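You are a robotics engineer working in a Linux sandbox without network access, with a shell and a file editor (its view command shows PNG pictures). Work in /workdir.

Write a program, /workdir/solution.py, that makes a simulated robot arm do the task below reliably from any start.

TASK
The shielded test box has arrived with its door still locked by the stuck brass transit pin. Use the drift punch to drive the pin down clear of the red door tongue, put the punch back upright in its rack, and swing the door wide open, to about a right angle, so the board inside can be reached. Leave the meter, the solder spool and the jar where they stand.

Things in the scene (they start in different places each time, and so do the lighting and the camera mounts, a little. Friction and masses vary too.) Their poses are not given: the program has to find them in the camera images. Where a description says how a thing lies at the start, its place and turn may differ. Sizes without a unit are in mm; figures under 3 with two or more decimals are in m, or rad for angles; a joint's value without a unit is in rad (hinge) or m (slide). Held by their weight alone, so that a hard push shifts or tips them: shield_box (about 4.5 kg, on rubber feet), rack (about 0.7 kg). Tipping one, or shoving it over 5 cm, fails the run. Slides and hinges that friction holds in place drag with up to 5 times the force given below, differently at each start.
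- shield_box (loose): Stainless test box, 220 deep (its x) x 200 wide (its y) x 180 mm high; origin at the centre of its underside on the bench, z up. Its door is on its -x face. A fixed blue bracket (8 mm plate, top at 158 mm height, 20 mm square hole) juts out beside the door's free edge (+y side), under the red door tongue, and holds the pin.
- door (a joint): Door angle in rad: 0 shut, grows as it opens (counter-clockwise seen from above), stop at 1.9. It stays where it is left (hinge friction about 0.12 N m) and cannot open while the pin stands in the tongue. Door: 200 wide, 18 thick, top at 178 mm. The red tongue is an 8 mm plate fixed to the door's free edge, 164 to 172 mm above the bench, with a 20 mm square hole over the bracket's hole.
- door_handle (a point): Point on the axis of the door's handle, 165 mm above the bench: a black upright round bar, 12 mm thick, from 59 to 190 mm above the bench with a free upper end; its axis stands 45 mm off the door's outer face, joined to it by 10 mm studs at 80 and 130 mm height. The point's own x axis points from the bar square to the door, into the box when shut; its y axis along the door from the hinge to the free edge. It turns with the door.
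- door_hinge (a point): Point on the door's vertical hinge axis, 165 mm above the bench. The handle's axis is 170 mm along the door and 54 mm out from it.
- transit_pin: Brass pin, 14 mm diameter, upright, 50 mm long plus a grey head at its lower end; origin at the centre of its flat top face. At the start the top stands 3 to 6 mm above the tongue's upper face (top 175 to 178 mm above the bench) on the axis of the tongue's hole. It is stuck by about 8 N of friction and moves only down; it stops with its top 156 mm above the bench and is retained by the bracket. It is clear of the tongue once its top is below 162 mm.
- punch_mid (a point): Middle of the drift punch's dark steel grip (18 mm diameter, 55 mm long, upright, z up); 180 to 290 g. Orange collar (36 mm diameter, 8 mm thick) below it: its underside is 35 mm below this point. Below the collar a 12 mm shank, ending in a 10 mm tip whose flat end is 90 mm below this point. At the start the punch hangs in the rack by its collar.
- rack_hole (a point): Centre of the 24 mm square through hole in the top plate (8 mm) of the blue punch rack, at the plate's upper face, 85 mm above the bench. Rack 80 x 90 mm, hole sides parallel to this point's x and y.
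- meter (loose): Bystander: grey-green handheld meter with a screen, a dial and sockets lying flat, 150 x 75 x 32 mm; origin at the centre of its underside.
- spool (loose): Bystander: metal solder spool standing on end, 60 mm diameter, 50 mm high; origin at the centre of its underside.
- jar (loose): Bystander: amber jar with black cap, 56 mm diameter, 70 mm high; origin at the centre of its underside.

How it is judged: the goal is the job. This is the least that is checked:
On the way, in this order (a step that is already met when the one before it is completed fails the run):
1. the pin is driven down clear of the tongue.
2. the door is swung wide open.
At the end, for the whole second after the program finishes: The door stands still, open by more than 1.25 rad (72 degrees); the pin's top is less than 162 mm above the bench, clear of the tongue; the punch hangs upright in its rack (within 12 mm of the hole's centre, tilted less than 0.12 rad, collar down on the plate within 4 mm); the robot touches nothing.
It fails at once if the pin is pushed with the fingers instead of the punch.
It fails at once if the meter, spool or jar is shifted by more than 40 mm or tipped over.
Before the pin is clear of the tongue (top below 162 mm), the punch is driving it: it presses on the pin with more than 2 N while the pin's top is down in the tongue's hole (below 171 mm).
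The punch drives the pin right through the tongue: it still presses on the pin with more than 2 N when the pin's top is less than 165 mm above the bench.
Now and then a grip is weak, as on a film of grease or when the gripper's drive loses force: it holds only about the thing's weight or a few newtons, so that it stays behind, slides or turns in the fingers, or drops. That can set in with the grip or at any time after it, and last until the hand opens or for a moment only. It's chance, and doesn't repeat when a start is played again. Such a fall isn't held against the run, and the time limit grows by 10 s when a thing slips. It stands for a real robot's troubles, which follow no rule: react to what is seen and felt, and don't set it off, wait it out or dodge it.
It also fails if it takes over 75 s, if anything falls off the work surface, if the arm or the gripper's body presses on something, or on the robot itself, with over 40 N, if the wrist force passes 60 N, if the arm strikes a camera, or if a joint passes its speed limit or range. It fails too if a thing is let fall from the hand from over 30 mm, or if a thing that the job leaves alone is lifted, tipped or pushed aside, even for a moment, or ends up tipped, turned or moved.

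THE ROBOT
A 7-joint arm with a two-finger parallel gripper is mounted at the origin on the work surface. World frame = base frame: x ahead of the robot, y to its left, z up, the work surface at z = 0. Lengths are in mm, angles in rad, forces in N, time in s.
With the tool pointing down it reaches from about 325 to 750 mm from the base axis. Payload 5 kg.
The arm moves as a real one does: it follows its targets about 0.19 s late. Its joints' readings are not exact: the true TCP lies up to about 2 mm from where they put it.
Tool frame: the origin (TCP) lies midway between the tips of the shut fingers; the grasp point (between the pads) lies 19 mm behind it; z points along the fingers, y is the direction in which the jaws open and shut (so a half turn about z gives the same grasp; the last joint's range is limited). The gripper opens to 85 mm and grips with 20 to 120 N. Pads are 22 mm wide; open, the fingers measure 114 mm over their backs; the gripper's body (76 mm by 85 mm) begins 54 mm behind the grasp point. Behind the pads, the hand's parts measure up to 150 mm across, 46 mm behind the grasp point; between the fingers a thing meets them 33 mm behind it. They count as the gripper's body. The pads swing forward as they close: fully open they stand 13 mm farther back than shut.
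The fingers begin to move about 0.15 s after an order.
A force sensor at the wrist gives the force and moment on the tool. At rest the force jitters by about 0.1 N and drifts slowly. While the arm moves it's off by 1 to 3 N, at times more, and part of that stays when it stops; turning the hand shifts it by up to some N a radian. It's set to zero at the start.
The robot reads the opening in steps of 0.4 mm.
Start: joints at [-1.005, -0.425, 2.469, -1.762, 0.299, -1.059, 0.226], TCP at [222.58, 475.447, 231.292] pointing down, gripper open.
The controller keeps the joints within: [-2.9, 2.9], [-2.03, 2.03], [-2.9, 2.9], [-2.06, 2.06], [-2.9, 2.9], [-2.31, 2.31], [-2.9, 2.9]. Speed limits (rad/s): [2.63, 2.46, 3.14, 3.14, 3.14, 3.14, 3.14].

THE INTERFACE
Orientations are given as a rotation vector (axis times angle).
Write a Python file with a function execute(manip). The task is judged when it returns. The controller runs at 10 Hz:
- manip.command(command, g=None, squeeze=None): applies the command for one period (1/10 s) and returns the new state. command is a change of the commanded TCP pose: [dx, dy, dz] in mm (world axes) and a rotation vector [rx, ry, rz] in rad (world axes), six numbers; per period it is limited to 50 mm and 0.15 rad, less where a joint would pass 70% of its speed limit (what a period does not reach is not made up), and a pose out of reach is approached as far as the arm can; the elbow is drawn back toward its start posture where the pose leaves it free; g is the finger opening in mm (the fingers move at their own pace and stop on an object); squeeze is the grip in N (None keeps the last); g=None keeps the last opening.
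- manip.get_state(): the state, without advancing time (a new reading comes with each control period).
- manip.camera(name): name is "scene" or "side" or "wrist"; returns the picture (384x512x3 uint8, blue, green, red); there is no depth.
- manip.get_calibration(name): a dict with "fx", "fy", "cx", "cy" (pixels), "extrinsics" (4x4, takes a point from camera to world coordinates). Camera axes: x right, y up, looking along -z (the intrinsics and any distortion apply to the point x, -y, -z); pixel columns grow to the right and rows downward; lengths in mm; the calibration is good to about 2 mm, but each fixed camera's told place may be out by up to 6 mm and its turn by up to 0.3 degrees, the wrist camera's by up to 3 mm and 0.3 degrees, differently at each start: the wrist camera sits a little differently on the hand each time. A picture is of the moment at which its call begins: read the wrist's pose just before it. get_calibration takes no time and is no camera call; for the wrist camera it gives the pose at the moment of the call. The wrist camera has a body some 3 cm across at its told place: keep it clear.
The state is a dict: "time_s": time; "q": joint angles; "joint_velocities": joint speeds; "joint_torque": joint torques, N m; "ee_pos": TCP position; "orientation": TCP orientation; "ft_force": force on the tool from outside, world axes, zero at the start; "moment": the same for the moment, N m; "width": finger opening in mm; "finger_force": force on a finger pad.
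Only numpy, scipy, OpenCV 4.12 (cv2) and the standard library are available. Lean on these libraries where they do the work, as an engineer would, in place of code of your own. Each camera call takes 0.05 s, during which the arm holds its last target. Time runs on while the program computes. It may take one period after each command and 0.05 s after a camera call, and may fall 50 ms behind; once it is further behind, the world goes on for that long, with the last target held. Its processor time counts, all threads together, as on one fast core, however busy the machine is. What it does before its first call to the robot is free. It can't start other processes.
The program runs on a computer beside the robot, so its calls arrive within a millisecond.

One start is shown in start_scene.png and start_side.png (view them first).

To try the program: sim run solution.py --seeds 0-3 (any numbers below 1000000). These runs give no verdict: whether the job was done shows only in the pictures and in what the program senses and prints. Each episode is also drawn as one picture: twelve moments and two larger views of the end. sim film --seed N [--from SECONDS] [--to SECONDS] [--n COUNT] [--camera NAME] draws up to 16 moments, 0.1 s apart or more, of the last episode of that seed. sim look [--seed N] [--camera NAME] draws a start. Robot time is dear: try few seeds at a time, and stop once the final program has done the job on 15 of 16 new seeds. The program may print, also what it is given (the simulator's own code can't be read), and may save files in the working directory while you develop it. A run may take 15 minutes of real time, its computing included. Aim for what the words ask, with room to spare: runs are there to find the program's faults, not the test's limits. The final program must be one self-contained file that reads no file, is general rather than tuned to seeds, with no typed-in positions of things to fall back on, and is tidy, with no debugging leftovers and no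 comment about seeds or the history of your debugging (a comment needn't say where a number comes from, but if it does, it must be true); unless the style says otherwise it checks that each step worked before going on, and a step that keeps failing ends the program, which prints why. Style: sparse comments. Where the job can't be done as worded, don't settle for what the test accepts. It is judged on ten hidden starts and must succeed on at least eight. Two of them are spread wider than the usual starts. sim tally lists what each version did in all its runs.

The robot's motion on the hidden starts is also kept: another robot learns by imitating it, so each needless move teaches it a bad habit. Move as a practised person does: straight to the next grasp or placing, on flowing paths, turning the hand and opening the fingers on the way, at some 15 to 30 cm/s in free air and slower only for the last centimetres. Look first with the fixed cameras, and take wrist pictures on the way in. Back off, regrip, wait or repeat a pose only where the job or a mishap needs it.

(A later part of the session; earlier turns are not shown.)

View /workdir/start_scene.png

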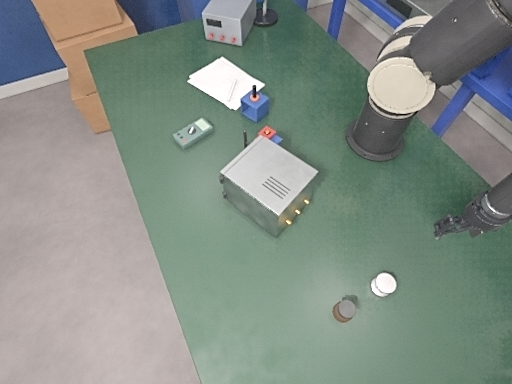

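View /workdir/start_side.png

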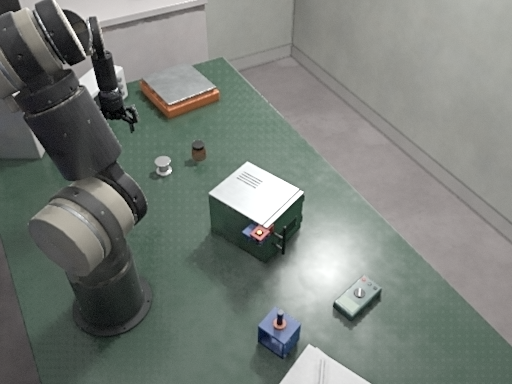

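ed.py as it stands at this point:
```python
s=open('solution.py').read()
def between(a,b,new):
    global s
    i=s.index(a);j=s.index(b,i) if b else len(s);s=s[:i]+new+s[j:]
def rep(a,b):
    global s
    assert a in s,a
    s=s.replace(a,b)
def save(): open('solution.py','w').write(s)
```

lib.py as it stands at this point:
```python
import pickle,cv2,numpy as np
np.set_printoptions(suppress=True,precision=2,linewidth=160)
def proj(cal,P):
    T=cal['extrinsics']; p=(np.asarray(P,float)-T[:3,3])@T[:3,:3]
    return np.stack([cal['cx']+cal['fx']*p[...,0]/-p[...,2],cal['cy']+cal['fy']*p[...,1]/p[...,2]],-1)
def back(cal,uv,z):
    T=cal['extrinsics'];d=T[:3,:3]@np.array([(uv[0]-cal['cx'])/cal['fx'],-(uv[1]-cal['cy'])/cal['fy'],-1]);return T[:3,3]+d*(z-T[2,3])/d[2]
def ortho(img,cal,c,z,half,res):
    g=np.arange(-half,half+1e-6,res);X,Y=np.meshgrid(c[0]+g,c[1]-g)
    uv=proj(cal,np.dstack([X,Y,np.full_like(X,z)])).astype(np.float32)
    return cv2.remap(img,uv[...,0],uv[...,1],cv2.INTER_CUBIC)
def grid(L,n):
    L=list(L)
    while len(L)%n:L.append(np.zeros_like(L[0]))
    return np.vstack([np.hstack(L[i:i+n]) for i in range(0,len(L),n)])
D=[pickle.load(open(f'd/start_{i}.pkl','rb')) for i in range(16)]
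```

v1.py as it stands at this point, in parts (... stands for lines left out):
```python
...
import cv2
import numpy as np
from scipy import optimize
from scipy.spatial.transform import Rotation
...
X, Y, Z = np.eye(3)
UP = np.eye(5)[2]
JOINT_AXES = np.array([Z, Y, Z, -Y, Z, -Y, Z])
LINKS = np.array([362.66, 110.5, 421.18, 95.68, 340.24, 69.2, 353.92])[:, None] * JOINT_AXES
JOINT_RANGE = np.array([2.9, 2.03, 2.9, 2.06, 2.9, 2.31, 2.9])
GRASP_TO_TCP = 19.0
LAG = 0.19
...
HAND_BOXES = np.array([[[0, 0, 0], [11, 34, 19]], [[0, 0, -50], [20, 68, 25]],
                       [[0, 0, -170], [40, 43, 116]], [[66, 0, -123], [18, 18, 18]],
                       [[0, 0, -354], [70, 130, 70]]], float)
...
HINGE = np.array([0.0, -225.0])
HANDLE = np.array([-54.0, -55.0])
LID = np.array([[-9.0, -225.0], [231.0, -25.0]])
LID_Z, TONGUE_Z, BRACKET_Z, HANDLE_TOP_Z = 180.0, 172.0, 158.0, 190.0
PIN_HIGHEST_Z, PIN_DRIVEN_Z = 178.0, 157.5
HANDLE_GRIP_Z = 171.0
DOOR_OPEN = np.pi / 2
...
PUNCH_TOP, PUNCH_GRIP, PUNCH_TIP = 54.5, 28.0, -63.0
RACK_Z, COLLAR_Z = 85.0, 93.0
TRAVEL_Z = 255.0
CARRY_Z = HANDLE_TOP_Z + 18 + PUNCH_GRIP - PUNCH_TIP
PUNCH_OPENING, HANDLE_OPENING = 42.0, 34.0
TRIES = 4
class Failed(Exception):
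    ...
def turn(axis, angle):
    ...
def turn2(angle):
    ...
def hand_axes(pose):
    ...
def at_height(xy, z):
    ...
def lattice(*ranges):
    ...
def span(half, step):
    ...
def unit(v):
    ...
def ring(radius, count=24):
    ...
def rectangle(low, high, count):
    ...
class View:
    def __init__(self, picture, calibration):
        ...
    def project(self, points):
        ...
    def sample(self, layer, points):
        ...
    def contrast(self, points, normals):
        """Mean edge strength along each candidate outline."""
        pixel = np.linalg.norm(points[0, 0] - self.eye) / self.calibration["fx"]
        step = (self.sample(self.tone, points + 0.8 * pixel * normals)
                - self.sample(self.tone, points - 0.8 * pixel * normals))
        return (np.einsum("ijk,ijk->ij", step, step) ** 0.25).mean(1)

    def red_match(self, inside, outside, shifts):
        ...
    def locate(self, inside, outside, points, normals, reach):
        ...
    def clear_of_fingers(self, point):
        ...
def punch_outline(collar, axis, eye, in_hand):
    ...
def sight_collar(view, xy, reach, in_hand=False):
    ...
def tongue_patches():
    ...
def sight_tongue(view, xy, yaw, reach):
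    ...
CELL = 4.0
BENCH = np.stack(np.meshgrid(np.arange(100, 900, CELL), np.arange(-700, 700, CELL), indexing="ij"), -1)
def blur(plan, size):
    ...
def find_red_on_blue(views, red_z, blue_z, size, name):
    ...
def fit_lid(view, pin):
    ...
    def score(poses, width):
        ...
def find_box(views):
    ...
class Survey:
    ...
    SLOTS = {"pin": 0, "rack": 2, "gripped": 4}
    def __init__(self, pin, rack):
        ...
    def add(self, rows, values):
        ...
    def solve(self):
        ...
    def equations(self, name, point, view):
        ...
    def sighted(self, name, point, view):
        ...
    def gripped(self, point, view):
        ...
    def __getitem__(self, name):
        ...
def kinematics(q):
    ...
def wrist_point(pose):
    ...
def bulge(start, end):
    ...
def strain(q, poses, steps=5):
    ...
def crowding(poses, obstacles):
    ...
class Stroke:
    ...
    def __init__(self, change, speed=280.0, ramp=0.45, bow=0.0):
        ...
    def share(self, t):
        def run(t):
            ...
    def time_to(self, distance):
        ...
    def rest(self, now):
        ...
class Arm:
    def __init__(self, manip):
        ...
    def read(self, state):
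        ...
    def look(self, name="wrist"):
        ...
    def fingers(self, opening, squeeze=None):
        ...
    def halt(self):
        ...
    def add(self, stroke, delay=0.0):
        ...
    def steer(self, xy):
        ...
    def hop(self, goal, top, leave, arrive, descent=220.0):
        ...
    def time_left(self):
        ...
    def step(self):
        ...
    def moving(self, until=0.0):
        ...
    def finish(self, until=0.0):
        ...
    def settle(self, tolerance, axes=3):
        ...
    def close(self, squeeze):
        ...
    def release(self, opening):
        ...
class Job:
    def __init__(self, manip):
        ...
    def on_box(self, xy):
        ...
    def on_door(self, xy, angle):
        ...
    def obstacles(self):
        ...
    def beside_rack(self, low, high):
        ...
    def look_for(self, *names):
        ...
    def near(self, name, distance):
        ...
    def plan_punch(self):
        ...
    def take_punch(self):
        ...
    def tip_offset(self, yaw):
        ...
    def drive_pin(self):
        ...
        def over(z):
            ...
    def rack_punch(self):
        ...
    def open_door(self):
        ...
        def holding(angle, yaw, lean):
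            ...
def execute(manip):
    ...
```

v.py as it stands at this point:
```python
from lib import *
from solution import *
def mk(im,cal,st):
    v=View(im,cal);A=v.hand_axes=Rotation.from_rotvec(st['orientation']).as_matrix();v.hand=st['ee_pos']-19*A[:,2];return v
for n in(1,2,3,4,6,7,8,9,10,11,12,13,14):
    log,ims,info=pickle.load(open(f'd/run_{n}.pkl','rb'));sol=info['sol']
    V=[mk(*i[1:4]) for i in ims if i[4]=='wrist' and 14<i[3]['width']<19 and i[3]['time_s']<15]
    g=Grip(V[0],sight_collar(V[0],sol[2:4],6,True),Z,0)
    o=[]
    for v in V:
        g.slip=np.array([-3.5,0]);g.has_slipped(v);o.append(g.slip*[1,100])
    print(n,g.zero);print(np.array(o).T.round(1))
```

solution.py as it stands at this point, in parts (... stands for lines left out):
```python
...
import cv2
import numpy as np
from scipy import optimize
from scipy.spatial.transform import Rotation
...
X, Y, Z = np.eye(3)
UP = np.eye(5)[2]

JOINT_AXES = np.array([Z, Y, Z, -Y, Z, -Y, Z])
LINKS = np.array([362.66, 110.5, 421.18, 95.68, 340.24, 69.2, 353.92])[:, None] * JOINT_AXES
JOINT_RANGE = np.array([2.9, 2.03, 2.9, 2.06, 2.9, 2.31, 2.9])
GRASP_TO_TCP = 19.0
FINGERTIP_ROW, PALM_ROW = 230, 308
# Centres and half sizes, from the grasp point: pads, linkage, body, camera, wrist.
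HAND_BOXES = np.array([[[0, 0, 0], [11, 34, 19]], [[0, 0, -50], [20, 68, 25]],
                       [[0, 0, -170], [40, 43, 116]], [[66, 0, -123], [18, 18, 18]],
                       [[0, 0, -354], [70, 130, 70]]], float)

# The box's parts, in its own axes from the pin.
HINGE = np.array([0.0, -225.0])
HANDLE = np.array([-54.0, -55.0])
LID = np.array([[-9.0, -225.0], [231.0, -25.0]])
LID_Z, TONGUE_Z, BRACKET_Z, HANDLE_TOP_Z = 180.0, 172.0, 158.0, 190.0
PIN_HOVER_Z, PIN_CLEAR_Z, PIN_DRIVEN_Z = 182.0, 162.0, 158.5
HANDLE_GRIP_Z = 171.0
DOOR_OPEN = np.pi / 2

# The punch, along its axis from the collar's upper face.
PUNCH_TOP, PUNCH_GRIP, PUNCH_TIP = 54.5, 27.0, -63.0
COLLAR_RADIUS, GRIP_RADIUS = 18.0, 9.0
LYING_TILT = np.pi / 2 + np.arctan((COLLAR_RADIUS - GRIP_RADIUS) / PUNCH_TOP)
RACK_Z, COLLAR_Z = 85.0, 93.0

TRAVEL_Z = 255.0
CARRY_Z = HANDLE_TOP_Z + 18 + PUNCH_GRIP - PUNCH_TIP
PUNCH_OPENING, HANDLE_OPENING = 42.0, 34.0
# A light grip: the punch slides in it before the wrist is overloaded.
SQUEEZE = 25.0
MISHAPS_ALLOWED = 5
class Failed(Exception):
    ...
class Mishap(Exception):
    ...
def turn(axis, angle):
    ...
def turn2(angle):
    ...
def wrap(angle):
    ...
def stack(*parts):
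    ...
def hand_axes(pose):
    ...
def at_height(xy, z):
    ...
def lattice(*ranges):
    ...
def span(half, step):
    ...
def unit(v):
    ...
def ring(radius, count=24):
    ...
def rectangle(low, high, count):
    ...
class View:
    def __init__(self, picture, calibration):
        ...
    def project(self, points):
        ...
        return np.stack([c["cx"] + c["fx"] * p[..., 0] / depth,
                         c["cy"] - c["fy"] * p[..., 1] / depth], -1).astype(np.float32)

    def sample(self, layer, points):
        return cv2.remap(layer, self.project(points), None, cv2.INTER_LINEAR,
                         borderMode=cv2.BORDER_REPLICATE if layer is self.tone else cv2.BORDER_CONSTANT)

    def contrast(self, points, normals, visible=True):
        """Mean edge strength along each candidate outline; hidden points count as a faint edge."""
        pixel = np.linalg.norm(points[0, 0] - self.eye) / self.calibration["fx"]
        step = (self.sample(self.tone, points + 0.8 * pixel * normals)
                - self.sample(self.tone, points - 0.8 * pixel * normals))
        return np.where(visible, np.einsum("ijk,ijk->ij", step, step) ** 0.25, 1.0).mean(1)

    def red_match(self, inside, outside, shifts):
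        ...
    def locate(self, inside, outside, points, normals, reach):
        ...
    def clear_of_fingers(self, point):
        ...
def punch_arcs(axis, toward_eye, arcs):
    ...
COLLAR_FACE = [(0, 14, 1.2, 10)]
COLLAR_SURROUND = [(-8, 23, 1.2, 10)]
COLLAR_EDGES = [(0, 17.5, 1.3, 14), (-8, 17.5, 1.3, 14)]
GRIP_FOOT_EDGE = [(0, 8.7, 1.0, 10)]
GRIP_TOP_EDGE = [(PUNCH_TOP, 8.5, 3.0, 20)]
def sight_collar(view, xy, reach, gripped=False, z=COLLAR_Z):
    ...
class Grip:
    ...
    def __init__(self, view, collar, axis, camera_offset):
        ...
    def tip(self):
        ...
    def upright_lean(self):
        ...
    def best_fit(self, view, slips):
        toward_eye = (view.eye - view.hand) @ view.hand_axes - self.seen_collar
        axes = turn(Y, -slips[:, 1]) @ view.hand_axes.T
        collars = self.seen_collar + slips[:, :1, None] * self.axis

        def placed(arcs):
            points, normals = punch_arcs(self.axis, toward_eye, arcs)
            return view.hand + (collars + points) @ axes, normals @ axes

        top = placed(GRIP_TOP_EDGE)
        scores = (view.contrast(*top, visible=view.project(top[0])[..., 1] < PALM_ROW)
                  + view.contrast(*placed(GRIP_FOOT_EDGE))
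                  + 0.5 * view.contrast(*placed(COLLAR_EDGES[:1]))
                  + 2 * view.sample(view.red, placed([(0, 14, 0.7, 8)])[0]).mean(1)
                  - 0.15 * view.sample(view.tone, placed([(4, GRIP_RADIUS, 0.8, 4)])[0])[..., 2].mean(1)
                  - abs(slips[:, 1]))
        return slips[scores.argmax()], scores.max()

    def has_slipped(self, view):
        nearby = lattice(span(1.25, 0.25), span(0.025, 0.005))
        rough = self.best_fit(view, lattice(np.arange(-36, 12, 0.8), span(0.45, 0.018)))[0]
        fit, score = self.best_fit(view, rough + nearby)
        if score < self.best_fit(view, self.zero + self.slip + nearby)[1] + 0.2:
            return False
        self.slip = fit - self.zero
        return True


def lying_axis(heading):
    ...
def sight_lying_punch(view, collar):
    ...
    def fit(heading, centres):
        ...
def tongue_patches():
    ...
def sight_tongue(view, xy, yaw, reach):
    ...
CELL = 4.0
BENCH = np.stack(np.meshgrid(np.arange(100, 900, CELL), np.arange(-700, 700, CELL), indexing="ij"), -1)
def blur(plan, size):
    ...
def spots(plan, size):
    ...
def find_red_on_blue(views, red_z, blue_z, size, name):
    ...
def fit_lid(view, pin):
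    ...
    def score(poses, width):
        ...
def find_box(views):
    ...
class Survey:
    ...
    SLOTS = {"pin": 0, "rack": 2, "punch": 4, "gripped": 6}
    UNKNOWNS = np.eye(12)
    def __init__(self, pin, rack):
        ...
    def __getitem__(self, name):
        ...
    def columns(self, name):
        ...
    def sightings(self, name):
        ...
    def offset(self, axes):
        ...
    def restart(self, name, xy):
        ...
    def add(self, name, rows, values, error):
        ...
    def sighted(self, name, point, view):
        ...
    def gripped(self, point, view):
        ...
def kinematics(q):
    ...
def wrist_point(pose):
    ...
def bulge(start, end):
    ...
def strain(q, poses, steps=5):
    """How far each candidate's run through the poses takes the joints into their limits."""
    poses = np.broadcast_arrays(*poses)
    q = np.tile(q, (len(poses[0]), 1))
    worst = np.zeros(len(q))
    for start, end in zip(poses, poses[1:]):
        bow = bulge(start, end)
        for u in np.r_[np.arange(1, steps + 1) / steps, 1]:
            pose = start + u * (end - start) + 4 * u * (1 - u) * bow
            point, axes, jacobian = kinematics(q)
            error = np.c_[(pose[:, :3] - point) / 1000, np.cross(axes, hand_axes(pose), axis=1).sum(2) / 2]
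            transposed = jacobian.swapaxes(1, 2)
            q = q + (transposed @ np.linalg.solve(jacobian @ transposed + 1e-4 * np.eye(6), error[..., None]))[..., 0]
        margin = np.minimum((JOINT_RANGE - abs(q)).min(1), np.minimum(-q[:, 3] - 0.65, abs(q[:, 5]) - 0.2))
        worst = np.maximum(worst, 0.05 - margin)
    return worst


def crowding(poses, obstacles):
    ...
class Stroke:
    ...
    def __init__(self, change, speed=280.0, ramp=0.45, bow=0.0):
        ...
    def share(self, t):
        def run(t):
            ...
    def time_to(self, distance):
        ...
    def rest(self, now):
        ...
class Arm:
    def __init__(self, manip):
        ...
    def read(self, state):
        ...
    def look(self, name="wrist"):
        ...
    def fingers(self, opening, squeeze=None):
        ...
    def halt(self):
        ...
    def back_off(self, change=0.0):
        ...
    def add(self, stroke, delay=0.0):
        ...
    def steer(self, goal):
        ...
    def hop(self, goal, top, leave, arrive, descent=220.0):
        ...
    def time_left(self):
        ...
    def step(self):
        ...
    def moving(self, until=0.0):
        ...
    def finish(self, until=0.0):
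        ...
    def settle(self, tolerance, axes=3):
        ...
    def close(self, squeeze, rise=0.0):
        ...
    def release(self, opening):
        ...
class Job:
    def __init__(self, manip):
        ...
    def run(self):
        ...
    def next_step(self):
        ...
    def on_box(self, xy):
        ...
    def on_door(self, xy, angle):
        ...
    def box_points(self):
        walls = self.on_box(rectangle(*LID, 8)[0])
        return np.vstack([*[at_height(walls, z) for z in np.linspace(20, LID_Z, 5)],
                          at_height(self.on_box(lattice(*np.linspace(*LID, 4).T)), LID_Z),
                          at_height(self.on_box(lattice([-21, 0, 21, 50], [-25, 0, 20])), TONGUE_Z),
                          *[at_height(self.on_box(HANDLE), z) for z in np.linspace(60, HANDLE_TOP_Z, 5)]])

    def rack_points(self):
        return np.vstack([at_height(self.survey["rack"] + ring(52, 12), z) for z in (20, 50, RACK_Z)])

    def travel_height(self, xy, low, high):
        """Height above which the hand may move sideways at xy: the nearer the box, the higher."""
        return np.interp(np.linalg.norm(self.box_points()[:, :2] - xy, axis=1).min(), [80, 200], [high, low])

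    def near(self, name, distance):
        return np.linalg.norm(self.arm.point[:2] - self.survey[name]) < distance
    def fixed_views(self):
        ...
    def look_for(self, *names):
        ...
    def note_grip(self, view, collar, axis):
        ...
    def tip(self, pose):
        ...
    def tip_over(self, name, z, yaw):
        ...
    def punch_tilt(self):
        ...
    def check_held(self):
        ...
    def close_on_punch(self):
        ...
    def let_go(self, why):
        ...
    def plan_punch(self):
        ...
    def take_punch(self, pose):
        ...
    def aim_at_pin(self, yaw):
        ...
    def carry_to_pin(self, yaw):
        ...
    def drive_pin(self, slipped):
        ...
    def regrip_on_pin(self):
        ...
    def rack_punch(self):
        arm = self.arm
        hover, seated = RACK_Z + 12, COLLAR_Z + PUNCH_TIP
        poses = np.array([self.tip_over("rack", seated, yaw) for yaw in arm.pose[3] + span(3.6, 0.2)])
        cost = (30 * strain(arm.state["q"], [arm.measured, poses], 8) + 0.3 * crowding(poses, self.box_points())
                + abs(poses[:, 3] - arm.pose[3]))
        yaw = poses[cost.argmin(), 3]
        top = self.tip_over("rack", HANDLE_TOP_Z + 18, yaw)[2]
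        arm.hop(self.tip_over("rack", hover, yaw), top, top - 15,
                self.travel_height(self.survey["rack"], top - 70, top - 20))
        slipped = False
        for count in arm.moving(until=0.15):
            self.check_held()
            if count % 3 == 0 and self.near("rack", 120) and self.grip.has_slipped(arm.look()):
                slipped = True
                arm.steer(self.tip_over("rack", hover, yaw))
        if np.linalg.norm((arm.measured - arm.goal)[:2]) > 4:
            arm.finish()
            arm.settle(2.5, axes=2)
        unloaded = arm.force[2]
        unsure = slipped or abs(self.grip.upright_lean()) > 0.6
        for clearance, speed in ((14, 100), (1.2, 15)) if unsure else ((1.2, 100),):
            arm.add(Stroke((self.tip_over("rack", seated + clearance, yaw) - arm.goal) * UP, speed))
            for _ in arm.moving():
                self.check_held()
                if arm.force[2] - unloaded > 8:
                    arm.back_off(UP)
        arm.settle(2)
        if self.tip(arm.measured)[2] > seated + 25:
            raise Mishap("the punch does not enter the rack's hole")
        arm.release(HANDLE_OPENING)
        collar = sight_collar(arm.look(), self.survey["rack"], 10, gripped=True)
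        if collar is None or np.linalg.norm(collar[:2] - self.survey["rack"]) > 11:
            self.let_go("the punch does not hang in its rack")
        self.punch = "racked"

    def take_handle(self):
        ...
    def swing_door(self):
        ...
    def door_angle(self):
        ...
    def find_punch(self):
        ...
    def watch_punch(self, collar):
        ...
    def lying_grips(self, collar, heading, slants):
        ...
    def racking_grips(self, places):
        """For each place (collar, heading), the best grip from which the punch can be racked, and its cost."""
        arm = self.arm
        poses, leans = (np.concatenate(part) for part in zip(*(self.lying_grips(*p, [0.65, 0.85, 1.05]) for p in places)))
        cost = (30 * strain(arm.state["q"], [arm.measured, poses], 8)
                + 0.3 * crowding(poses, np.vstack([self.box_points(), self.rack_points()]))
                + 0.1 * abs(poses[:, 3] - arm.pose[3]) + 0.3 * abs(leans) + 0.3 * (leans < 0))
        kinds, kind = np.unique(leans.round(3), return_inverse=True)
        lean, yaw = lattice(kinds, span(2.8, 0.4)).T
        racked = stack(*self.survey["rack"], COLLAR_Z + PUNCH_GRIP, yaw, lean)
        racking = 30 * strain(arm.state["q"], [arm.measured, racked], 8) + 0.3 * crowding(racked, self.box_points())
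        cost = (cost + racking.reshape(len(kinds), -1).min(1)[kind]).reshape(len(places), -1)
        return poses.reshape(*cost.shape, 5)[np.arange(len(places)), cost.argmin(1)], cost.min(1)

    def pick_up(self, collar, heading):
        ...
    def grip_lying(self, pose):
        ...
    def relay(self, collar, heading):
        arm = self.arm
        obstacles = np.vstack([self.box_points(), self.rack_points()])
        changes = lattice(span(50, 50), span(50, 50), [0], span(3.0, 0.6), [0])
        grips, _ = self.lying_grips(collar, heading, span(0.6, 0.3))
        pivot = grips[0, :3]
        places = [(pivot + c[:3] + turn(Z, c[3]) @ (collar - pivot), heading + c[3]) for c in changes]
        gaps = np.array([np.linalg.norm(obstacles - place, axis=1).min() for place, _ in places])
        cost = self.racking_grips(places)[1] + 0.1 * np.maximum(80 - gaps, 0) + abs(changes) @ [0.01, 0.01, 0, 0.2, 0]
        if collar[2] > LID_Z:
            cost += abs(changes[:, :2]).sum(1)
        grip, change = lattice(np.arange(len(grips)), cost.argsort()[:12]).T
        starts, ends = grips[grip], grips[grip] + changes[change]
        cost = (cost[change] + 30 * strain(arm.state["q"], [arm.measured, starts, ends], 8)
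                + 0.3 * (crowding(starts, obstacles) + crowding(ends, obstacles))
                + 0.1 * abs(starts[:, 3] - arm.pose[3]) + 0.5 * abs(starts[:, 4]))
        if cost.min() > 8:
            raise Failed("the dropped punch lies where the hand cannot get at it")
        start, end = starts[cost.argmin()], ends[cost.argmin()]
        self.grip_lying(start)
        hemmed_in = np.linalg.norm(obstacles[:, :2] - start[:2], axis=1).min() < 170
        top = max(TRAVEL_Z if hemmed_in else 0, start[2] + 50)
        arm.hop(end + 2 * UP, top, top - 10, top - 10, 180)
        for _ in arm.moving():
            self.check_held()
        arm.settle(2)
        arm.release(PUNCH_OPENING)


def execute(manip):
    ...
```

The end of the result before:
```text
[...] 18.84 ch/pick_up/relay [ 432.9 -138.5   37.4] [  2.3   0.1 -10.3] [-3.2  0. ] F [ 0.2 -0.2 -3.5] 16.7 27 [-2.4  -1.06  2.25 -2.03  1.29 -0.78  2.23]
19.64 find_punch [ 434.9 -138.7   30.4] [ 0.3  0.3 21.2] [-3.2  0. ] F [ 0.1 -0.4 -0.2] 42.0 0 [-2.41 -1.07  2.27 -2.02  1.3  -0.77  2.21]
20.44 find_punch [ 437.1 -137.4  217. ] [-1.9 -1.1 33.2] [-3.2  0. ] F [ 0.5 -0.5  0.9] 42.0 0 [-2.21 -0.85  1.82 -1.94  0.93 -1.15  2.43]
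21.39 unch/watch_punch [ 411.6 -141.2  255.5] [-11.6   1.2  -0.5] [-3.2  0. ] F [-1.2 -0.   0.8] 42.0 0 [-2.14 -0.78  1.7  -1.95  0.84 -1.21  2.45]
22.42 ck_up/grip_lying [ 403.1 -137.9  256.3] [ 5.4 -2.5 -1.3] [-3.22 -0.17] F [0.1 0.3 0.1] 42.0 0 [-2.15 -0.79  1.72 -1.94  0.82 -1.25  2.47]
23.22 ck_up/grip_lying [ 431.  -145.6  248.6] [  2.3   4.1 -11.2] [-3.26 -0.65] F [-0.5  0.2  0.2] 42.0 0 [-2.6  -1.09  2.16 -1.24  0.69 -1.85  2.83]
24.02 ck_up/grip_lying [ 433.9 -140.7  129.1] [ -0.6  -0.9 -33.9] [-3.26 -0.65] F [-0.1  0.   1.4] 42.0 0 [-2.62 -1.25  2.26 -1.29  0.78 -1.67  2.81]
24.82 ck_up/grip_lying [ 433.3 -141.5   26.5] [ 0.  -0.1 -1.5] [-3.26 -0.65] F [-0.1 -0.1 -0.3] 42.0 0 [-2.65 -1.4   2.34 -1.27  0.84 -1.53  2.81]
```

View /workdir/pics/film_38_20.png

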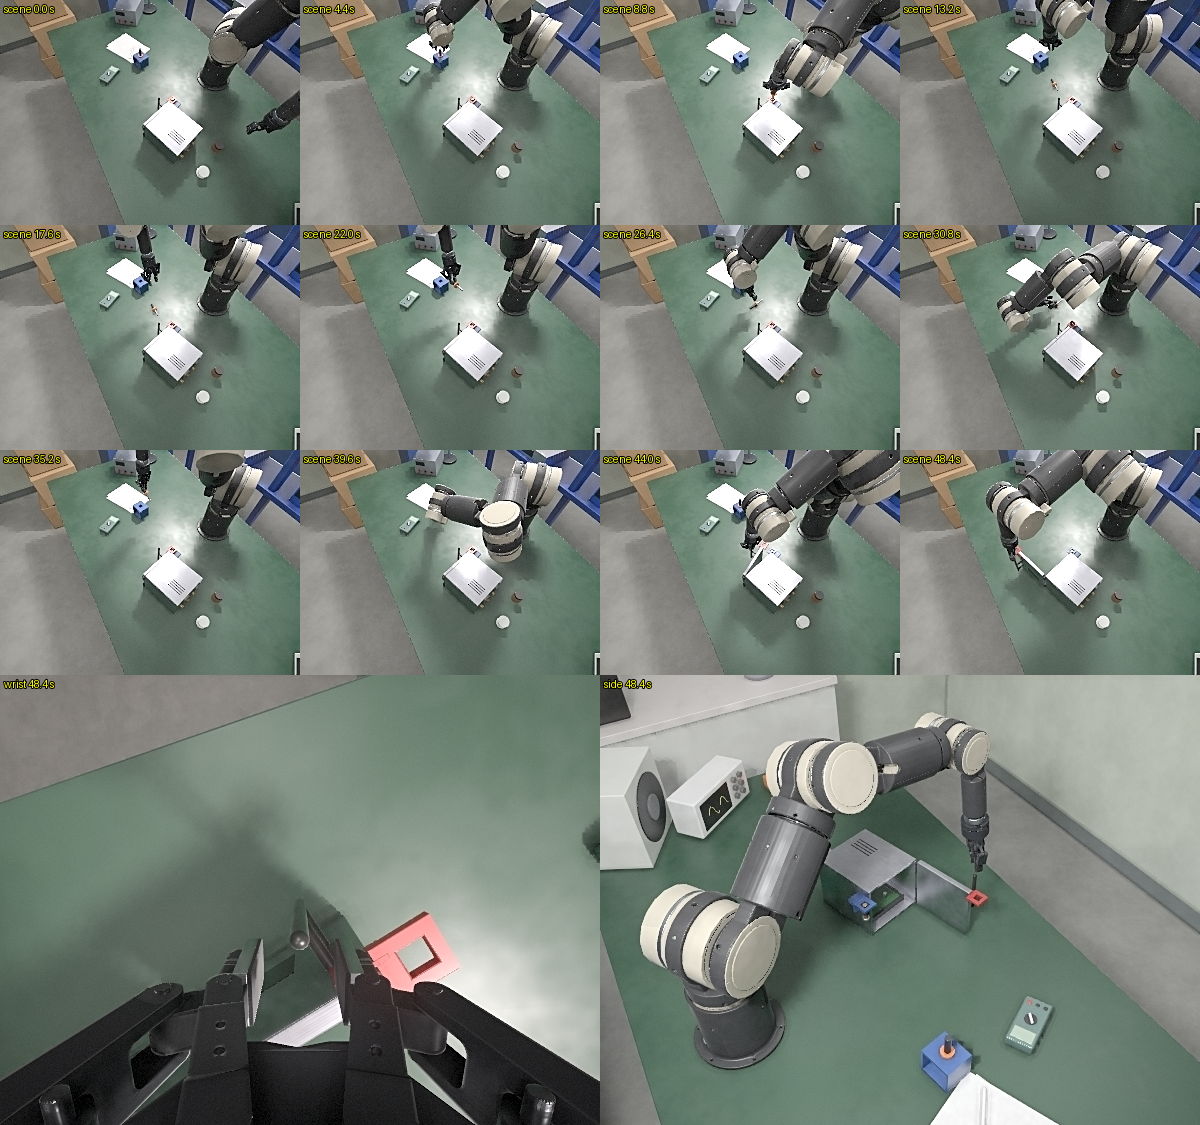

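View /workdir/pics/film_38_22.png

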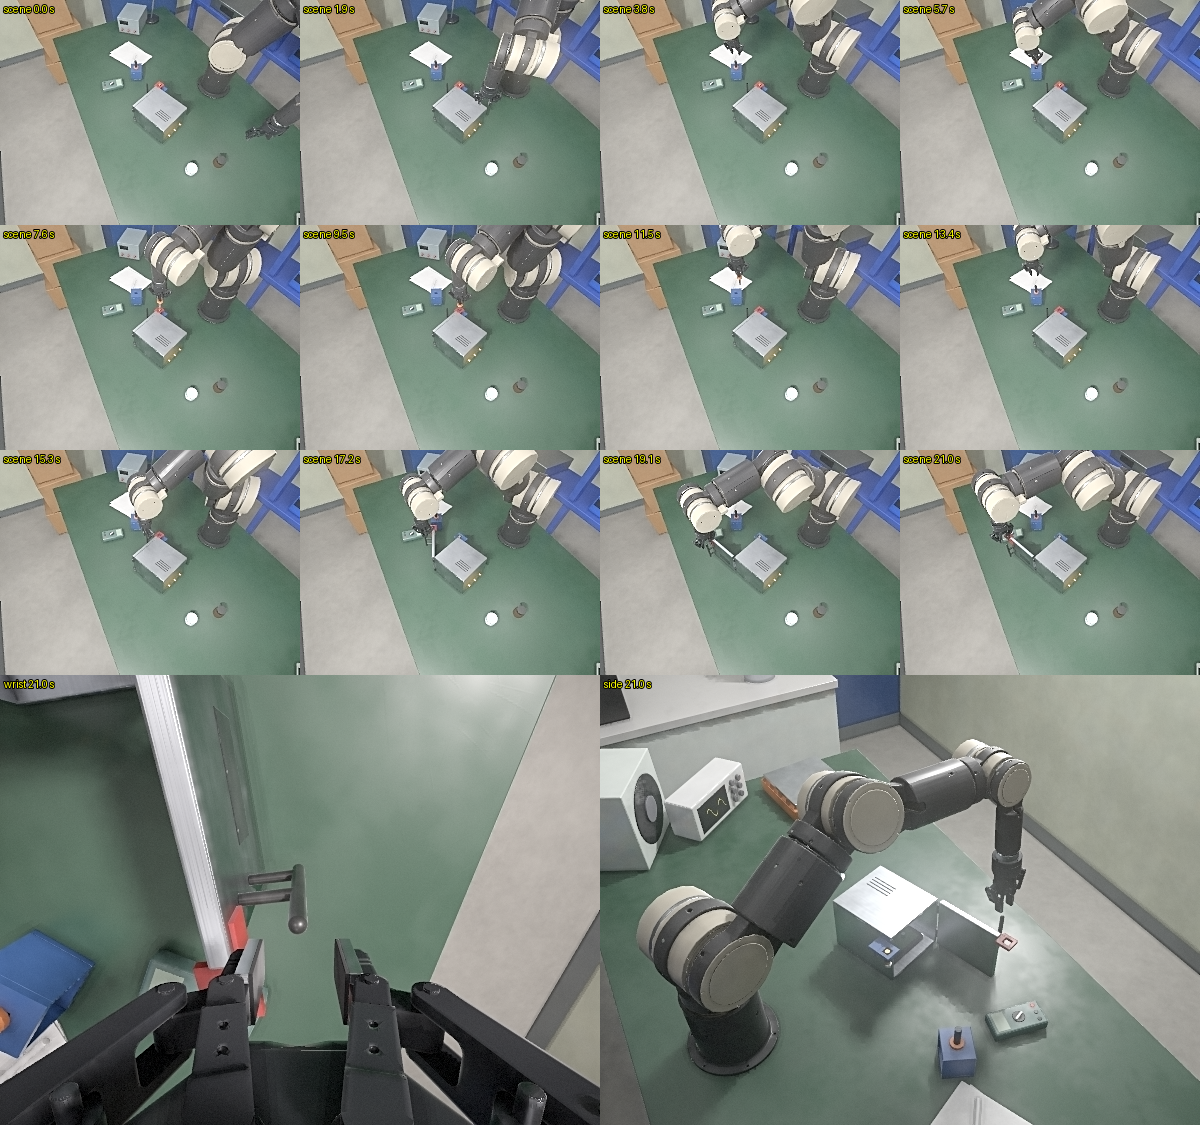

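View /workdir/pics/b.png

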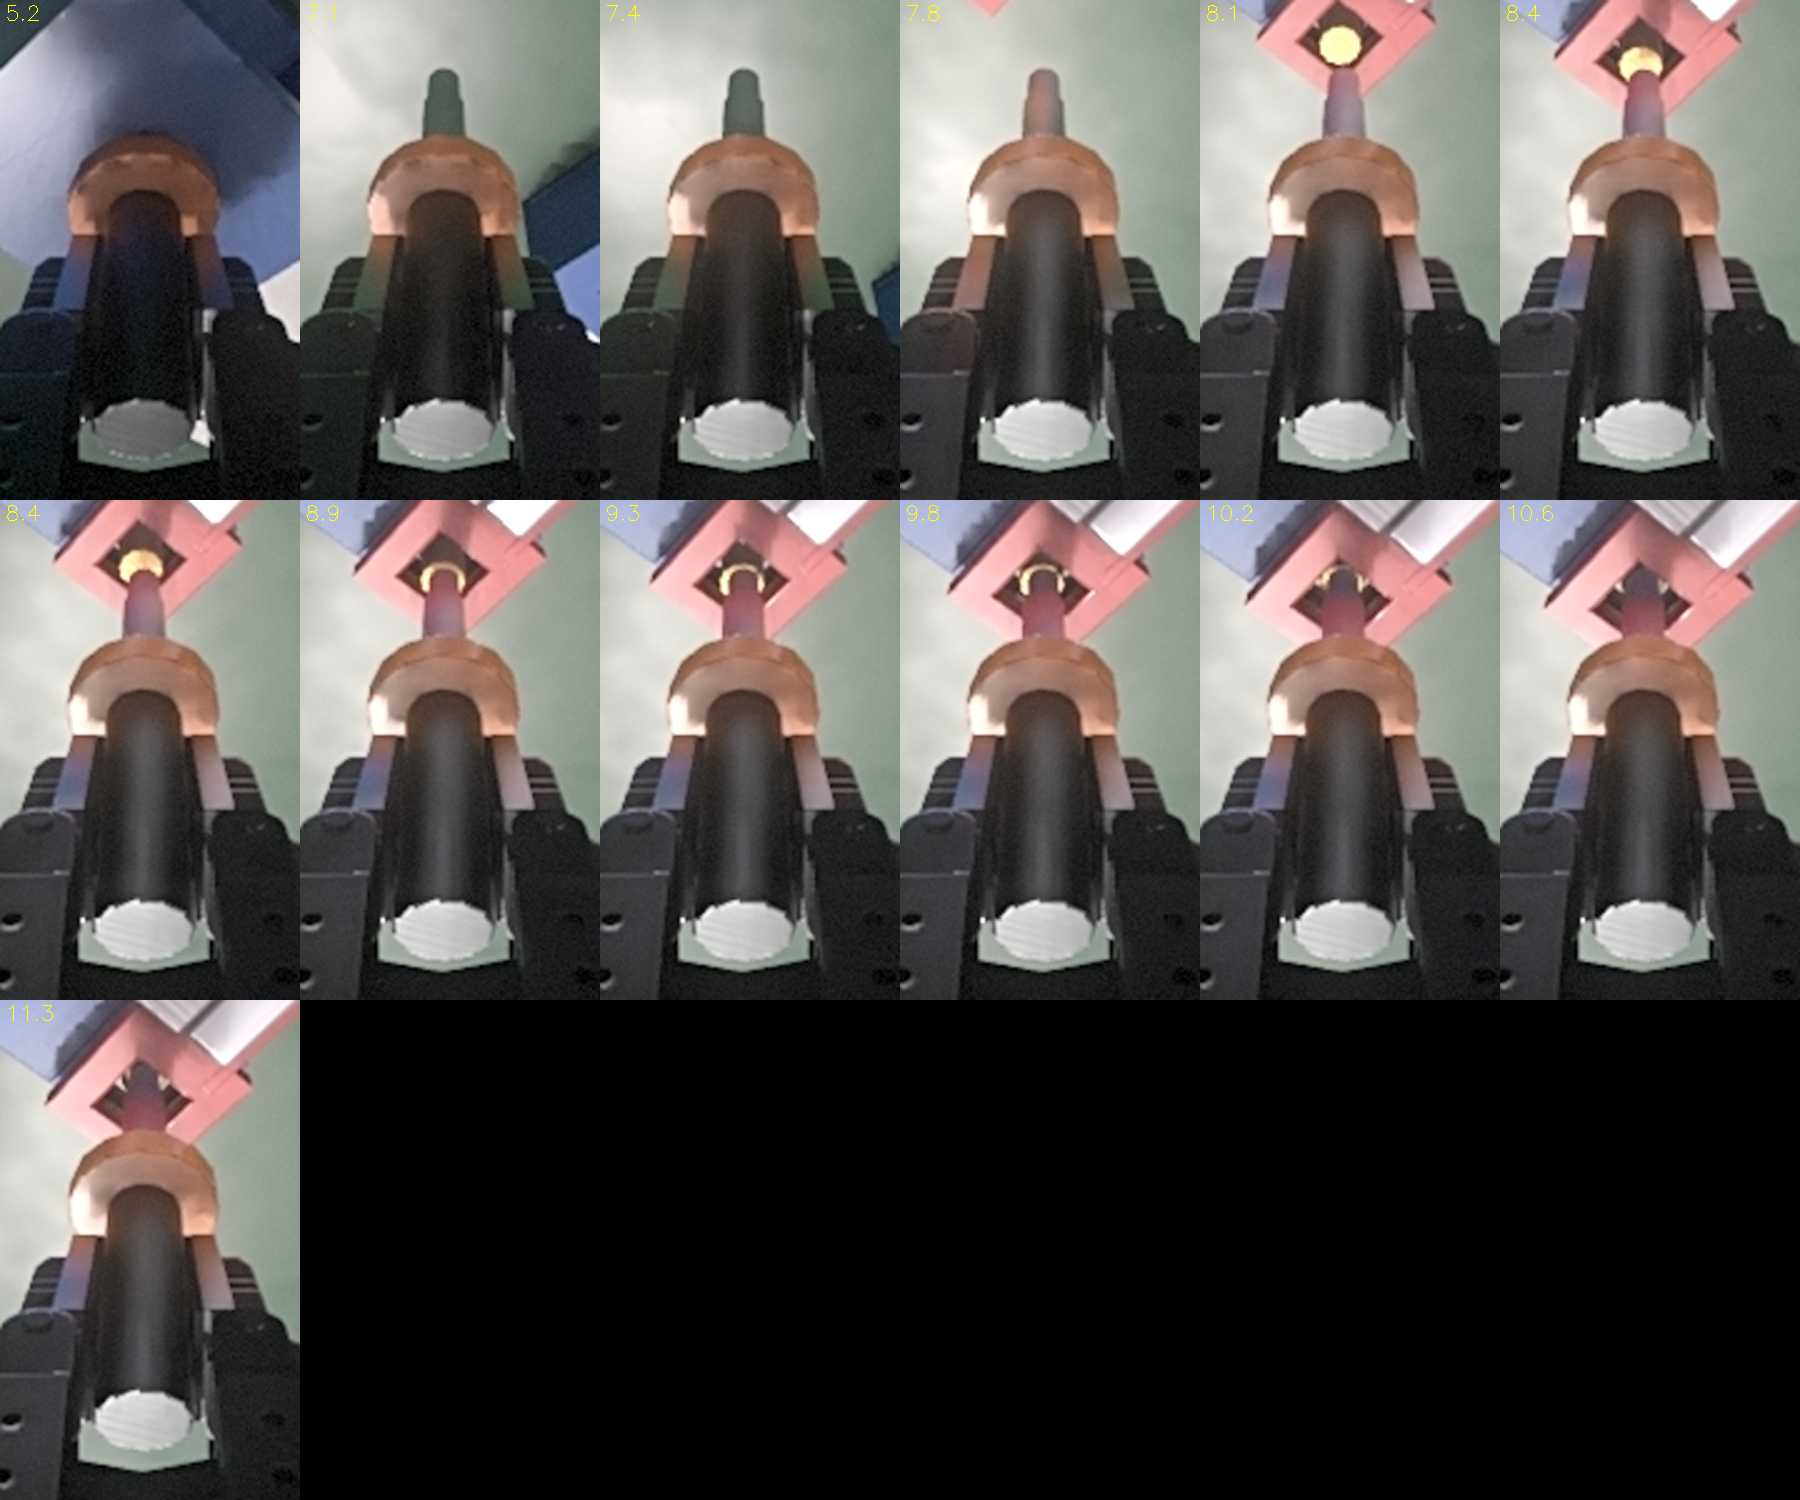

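```bash
cd /workdir; python - <<'E'
from ed import *
rep("normals, visible=True):","normals):")
rep("; hidden points count as a faint edge","")
rep('''np.where(visible, np.einsum("ijk,ijk->ij", step, step) ** 0.25, 1.0).mean(1)''','''(np.einsum("ijk,ijk->ij", step, step) ** 0.25).mean(1)''')
between("        top = placed(GRIP_TOP_EDGE)","                  + 0.5 * view.contrast",'''        scores = (view.contrast(*placed([(PUNCH_TOP, 8.5, 1.9, 16)])) + view.contrast(*placed(GRIP_FOOT_EDGE))
''')
rep("FINGERTIP_ROW, PALM_ROW = 230, 308","FINGERTIP_ROW = 230")
rep("nearby = lattice(span(1.25, 0.25), span(0.025, 0.005))","nearby = lattice(span(1.5, 0.25), span(0.03, 0.005))")
between("        margin = np.minimum((JOINT_RANGE","    return worst",'''            margin = np.minimum((JOINT_RANGE - abs(q)).min(1), np.minimum(-q[:, 3] - 0.6, -q[:, 5] - 0.2))
            worst = np.maximum(worst, (0.05 if u == 1 else -0.05) - margin)
        worst = np.maximum(worst, 5 * (np.linalg.norm(error[:, :3], axis=1) - 0.03))
''')
rep("for yaw in arm.pose[3] + span(3.6, 0.2)])","for yaw in arm.pose[3] + span(5.6, 0.2)])")
rep('''[arm.measured, poses], 8) + 0.3 * crowding(poses, self.box_points())
                + abs(poses[:, 3] - arm.pose[3]))''','''[arm.measured, poses + 150 * UP, poses], 8)
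                + 0.3 * crowding(poses, self.box_points()) + 0.5 * np.sqrt(abs(poses[:, 3] - arm.pose[3])))''')
rep('''        racking = 30 * strain(arm.state["q"], [arm.measured, racked], 8) + 0.3 * crowding(racked, self.box_points())''','''        racking = (30 * strain(arm.state["q"], [arm.measured, racked + 150 * UP, racked], 8)
                   + 0.3 * crowding(racked, self.box_points()))''')
between("    def rack_points","    def travel_height",'''    def obstacle_points(self):
        """The box, the rack, and wherever both fixed cameras first saw edges at the meter's height."""
        edges = []
        for view in self.first_views:
            plan = view.sample(view.pale, at_height(BENCH, METER_Z))
            edges.append(blur(cv2.morphologyEx(plan, cv2.MORPH_GRADIENT, np.ones((3, 3))), 6))
        clutter = BENCH[::4, ::4][np.minimum(*edges)[::4, ::4] > 0.25]
        clutter = clutter[np.linalg.norm(clutter - self.arm.point[:2], axis=1) < 250]
        return np.vstack([self.box_points(), at_height(clutter, METER_Z),
                          *[at_height(self.survey["rack"] + ring(52, 12), z) for z in (20, 50, RACK_Z)]])

''')
rep("RACK_Z, COLLAR_Z = 85.0, 93.0","RACK_Z, COLLAR_Z = 85.0, 93.0\nMETER_Z = 32.0")
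rep("np.vstack([self.box_points(), self.rack_points()])","self.obstacle_points()")
save()
E
sed -i 's/for n in(1,2,3,4,6,7,8,9,10,11,12,13,14)/for n in(1,2,3,4,6,7,8,9,10,11,12,13,14,20,22)/; s/-3.5,0/-5,0/' v.py;  OMP_NUM_THREADS=1 python v.py
cat > v2.py <<'E'
from lib import *
from solution import *
L=[]
for d in D:
    V=[View(*d[c]) for c in('scene','side')];e=[]
    for view in V:
        plan = view.sample(view.pale, at_height(BENCH, METER_Z));e.append(blur(cv2.morphologyEx(plan, cv2.MORPH_GRADIENT, np.ones((3, 3))), 6))
    o=(V[0].sample(V[0].tone,at_height(BENCH,32))**2).clip(0,255).astype(np.uint8);o[np.minimum(*e)>.25,2]=255;L.append(o)
cv2.imwrite('pics/a.png',grid(L,4))
E
python v2.py
```

View /workdir/pics/a.png

```text
1 [ 0.   -0.01]
[[-0.3 -0.3 -0.  -0.  -0.  -0.  -0.  -0.  -0.  -0.  -0.  -0.3 -0.  -0. ]
 [ 0.7  0.2  0.2  0.2  0.2  0.2  0.2  0.2  0.2  0.2  0.2  0.5  0.5  0.5]]
2 [-0.5  -0.03]
[[-0.1 -0.1 -0.1 -0.1 -0.1 -0.1 -0.1 -0.1 -0.1 -0.1 -0.  -0.1 -0.1]
 [ 0.2  0.2  0.2  0.2  0.2  0.2 -0.1 -0.1  0.2  0.2  0.2  0.2  0.2]]
3 [ 0.75 -0.02]
[[ 0.  -0.5 -0.5 -0.5 -0.3 -0.5 -0.2 -0.2 -0.2 -0.3 -0.5 -0.3 -0.2]
 [-0.3 -0.3 -0.3  0.   0.2  0.2 -0.3  0.2  0.2  0.2 -0.3 -0.3  0.2]]
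4 [-1.5  -0.02]
[[-0.1 -0.1 -0.1 -0.1 -0.1 -0.1 -0.1 -0.1 -0.1 -0.4 -0.1 -0.1 -0.1 -0.4]
 [ 0.2 -0.8 -0.3 -0.3 -0.3 -0.3 -0.3 -0.3 -0.3 -0.3 -0.3 -0.8 -0.8 -0.3]]
6 [ 0.25 -0.01]
[[-0.  -0.  -0.3 -0.3 -0.  -0.3 -0.  -0.  -0.  -0.  -0.  -0.  -0.3]
 [ 0.  -0.5 -0.5 -0.5  0.  -0.5  0.   0.  -0.5  0.  -0.5 -0.8 -0.5]]
7 [ 0.75 -0.04]
[[ 0.  -0.7  0.   0.   0.   0.  -0.5 -0.5  0.   0.   0.   0.   0.   0. ]
 [-0.1 -2.6 -0.1  0.4 -0.1 -0.1 -2.4 -1.6  0.4  0.4 -0.1 -0.1 -0.1  0.4]]
8 [ 0.25 -0.01]
[[-0.  -0.  -0.  -0.  -0.  -0.  -0.  -0.  -0.  -0.  -0.  -0.  -0.3]
 [ 0.  -0.3 -0.3  0.   0.  -0.3 -0.3  0.  -0.3 -0.3 -0.3 -0.3 -0.3]]
9 [ 0.25 -0.01]
[[-0.  -0.  -0.  -0.  -0.  -0.  -0.  -0.  -0.  -0.  -0.  -0.  -0.  -0.  -0. ]
 [ 0.   0.  -0.3 -0.3 -0.3 -0.3 -0.3 -0.3 -0.3 -0.3 -0.3 -0.3 -0.3 -0.3 -0.3]]
10 [ 0.5  -0.04]
[[ 0.  -0.  -0.   0.   0.   0.   0.   0.   0.   0.   0.  -0.  -0.3]
 [-0.1 -0.1 -0.6 -0.1 -0.1 -0.1 -0.1 -0.6 -0.1 -0.1 -0.1 -0.6 -0.1]]
11 [ 0.   -0.01]
[[-0.   0.2  0.2  0.2  0.2  0.2  0.2  0.2  0.2  0.2  0.2  0.2  0.2  0.2  0.2]
 [-0.3 -0.3 -0.3 -0.3 -0.3 -0.3 -0.3 -0.3 -0.3 -0.3 -0.3 -0.3 -0.3 -0.3 -0.3]]
12 [ 0.25 -0.01]
[[ -0.    0.2  -0.   -0.    0.2   0.2   0.    4.   10.1 -12.  -12.3]
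 [  0.    0.    0.    0.5   0.    0.    0.   -0.5  -0.5   0.5   0.5]]
13 [ 0.   -0.01]
[[-0.  -0.  -0.  -0.  -0.  -0.  -0.  -0.  -0.  -0.  -0.  -0.   2.7  4.8  4.   4.   3.7  3.7]
 [ 0.   0.   0.   0.   0.   0.5  0.   0.5  0.   0.   0.5  0.5  1.   0.5  0.5  0.5  1.   1. ]]
14 [ 0.5  -0.01]
[[ 0.   0.   0.   0.   0.   0.3  0.   0.   0.   0.   0.  -0.   0. ]
 [-0.3 -0.3 -0.3  0.2 -0.3  0.2  0.2 -0.3  0.2  0.2 -0.3 -0.3 -0.3]]
20 [ 0.   -0.01]
[[-0.  -0.  -0.  -0.  -0.  -0.  -0.  -0.  -0.  -0.  -0.  -0.  -1.9]
 [ 0.   0.   0.   0.   0.5  0.5  0.5  0.5  0.5  0.5  0.5  0.5  0.5]]
22 [ 1.   -0.04]
[[ 0.   0.   0.3  0.   0.   0.3  0.   0.3  0.3  0.   0.3  0.3]
 [-0.1 -0.1 -0.1 -0.1 -0.1 -0.6 -0.1 -0.6 -0.1 -0.1 -0.6 -0.6]]
```

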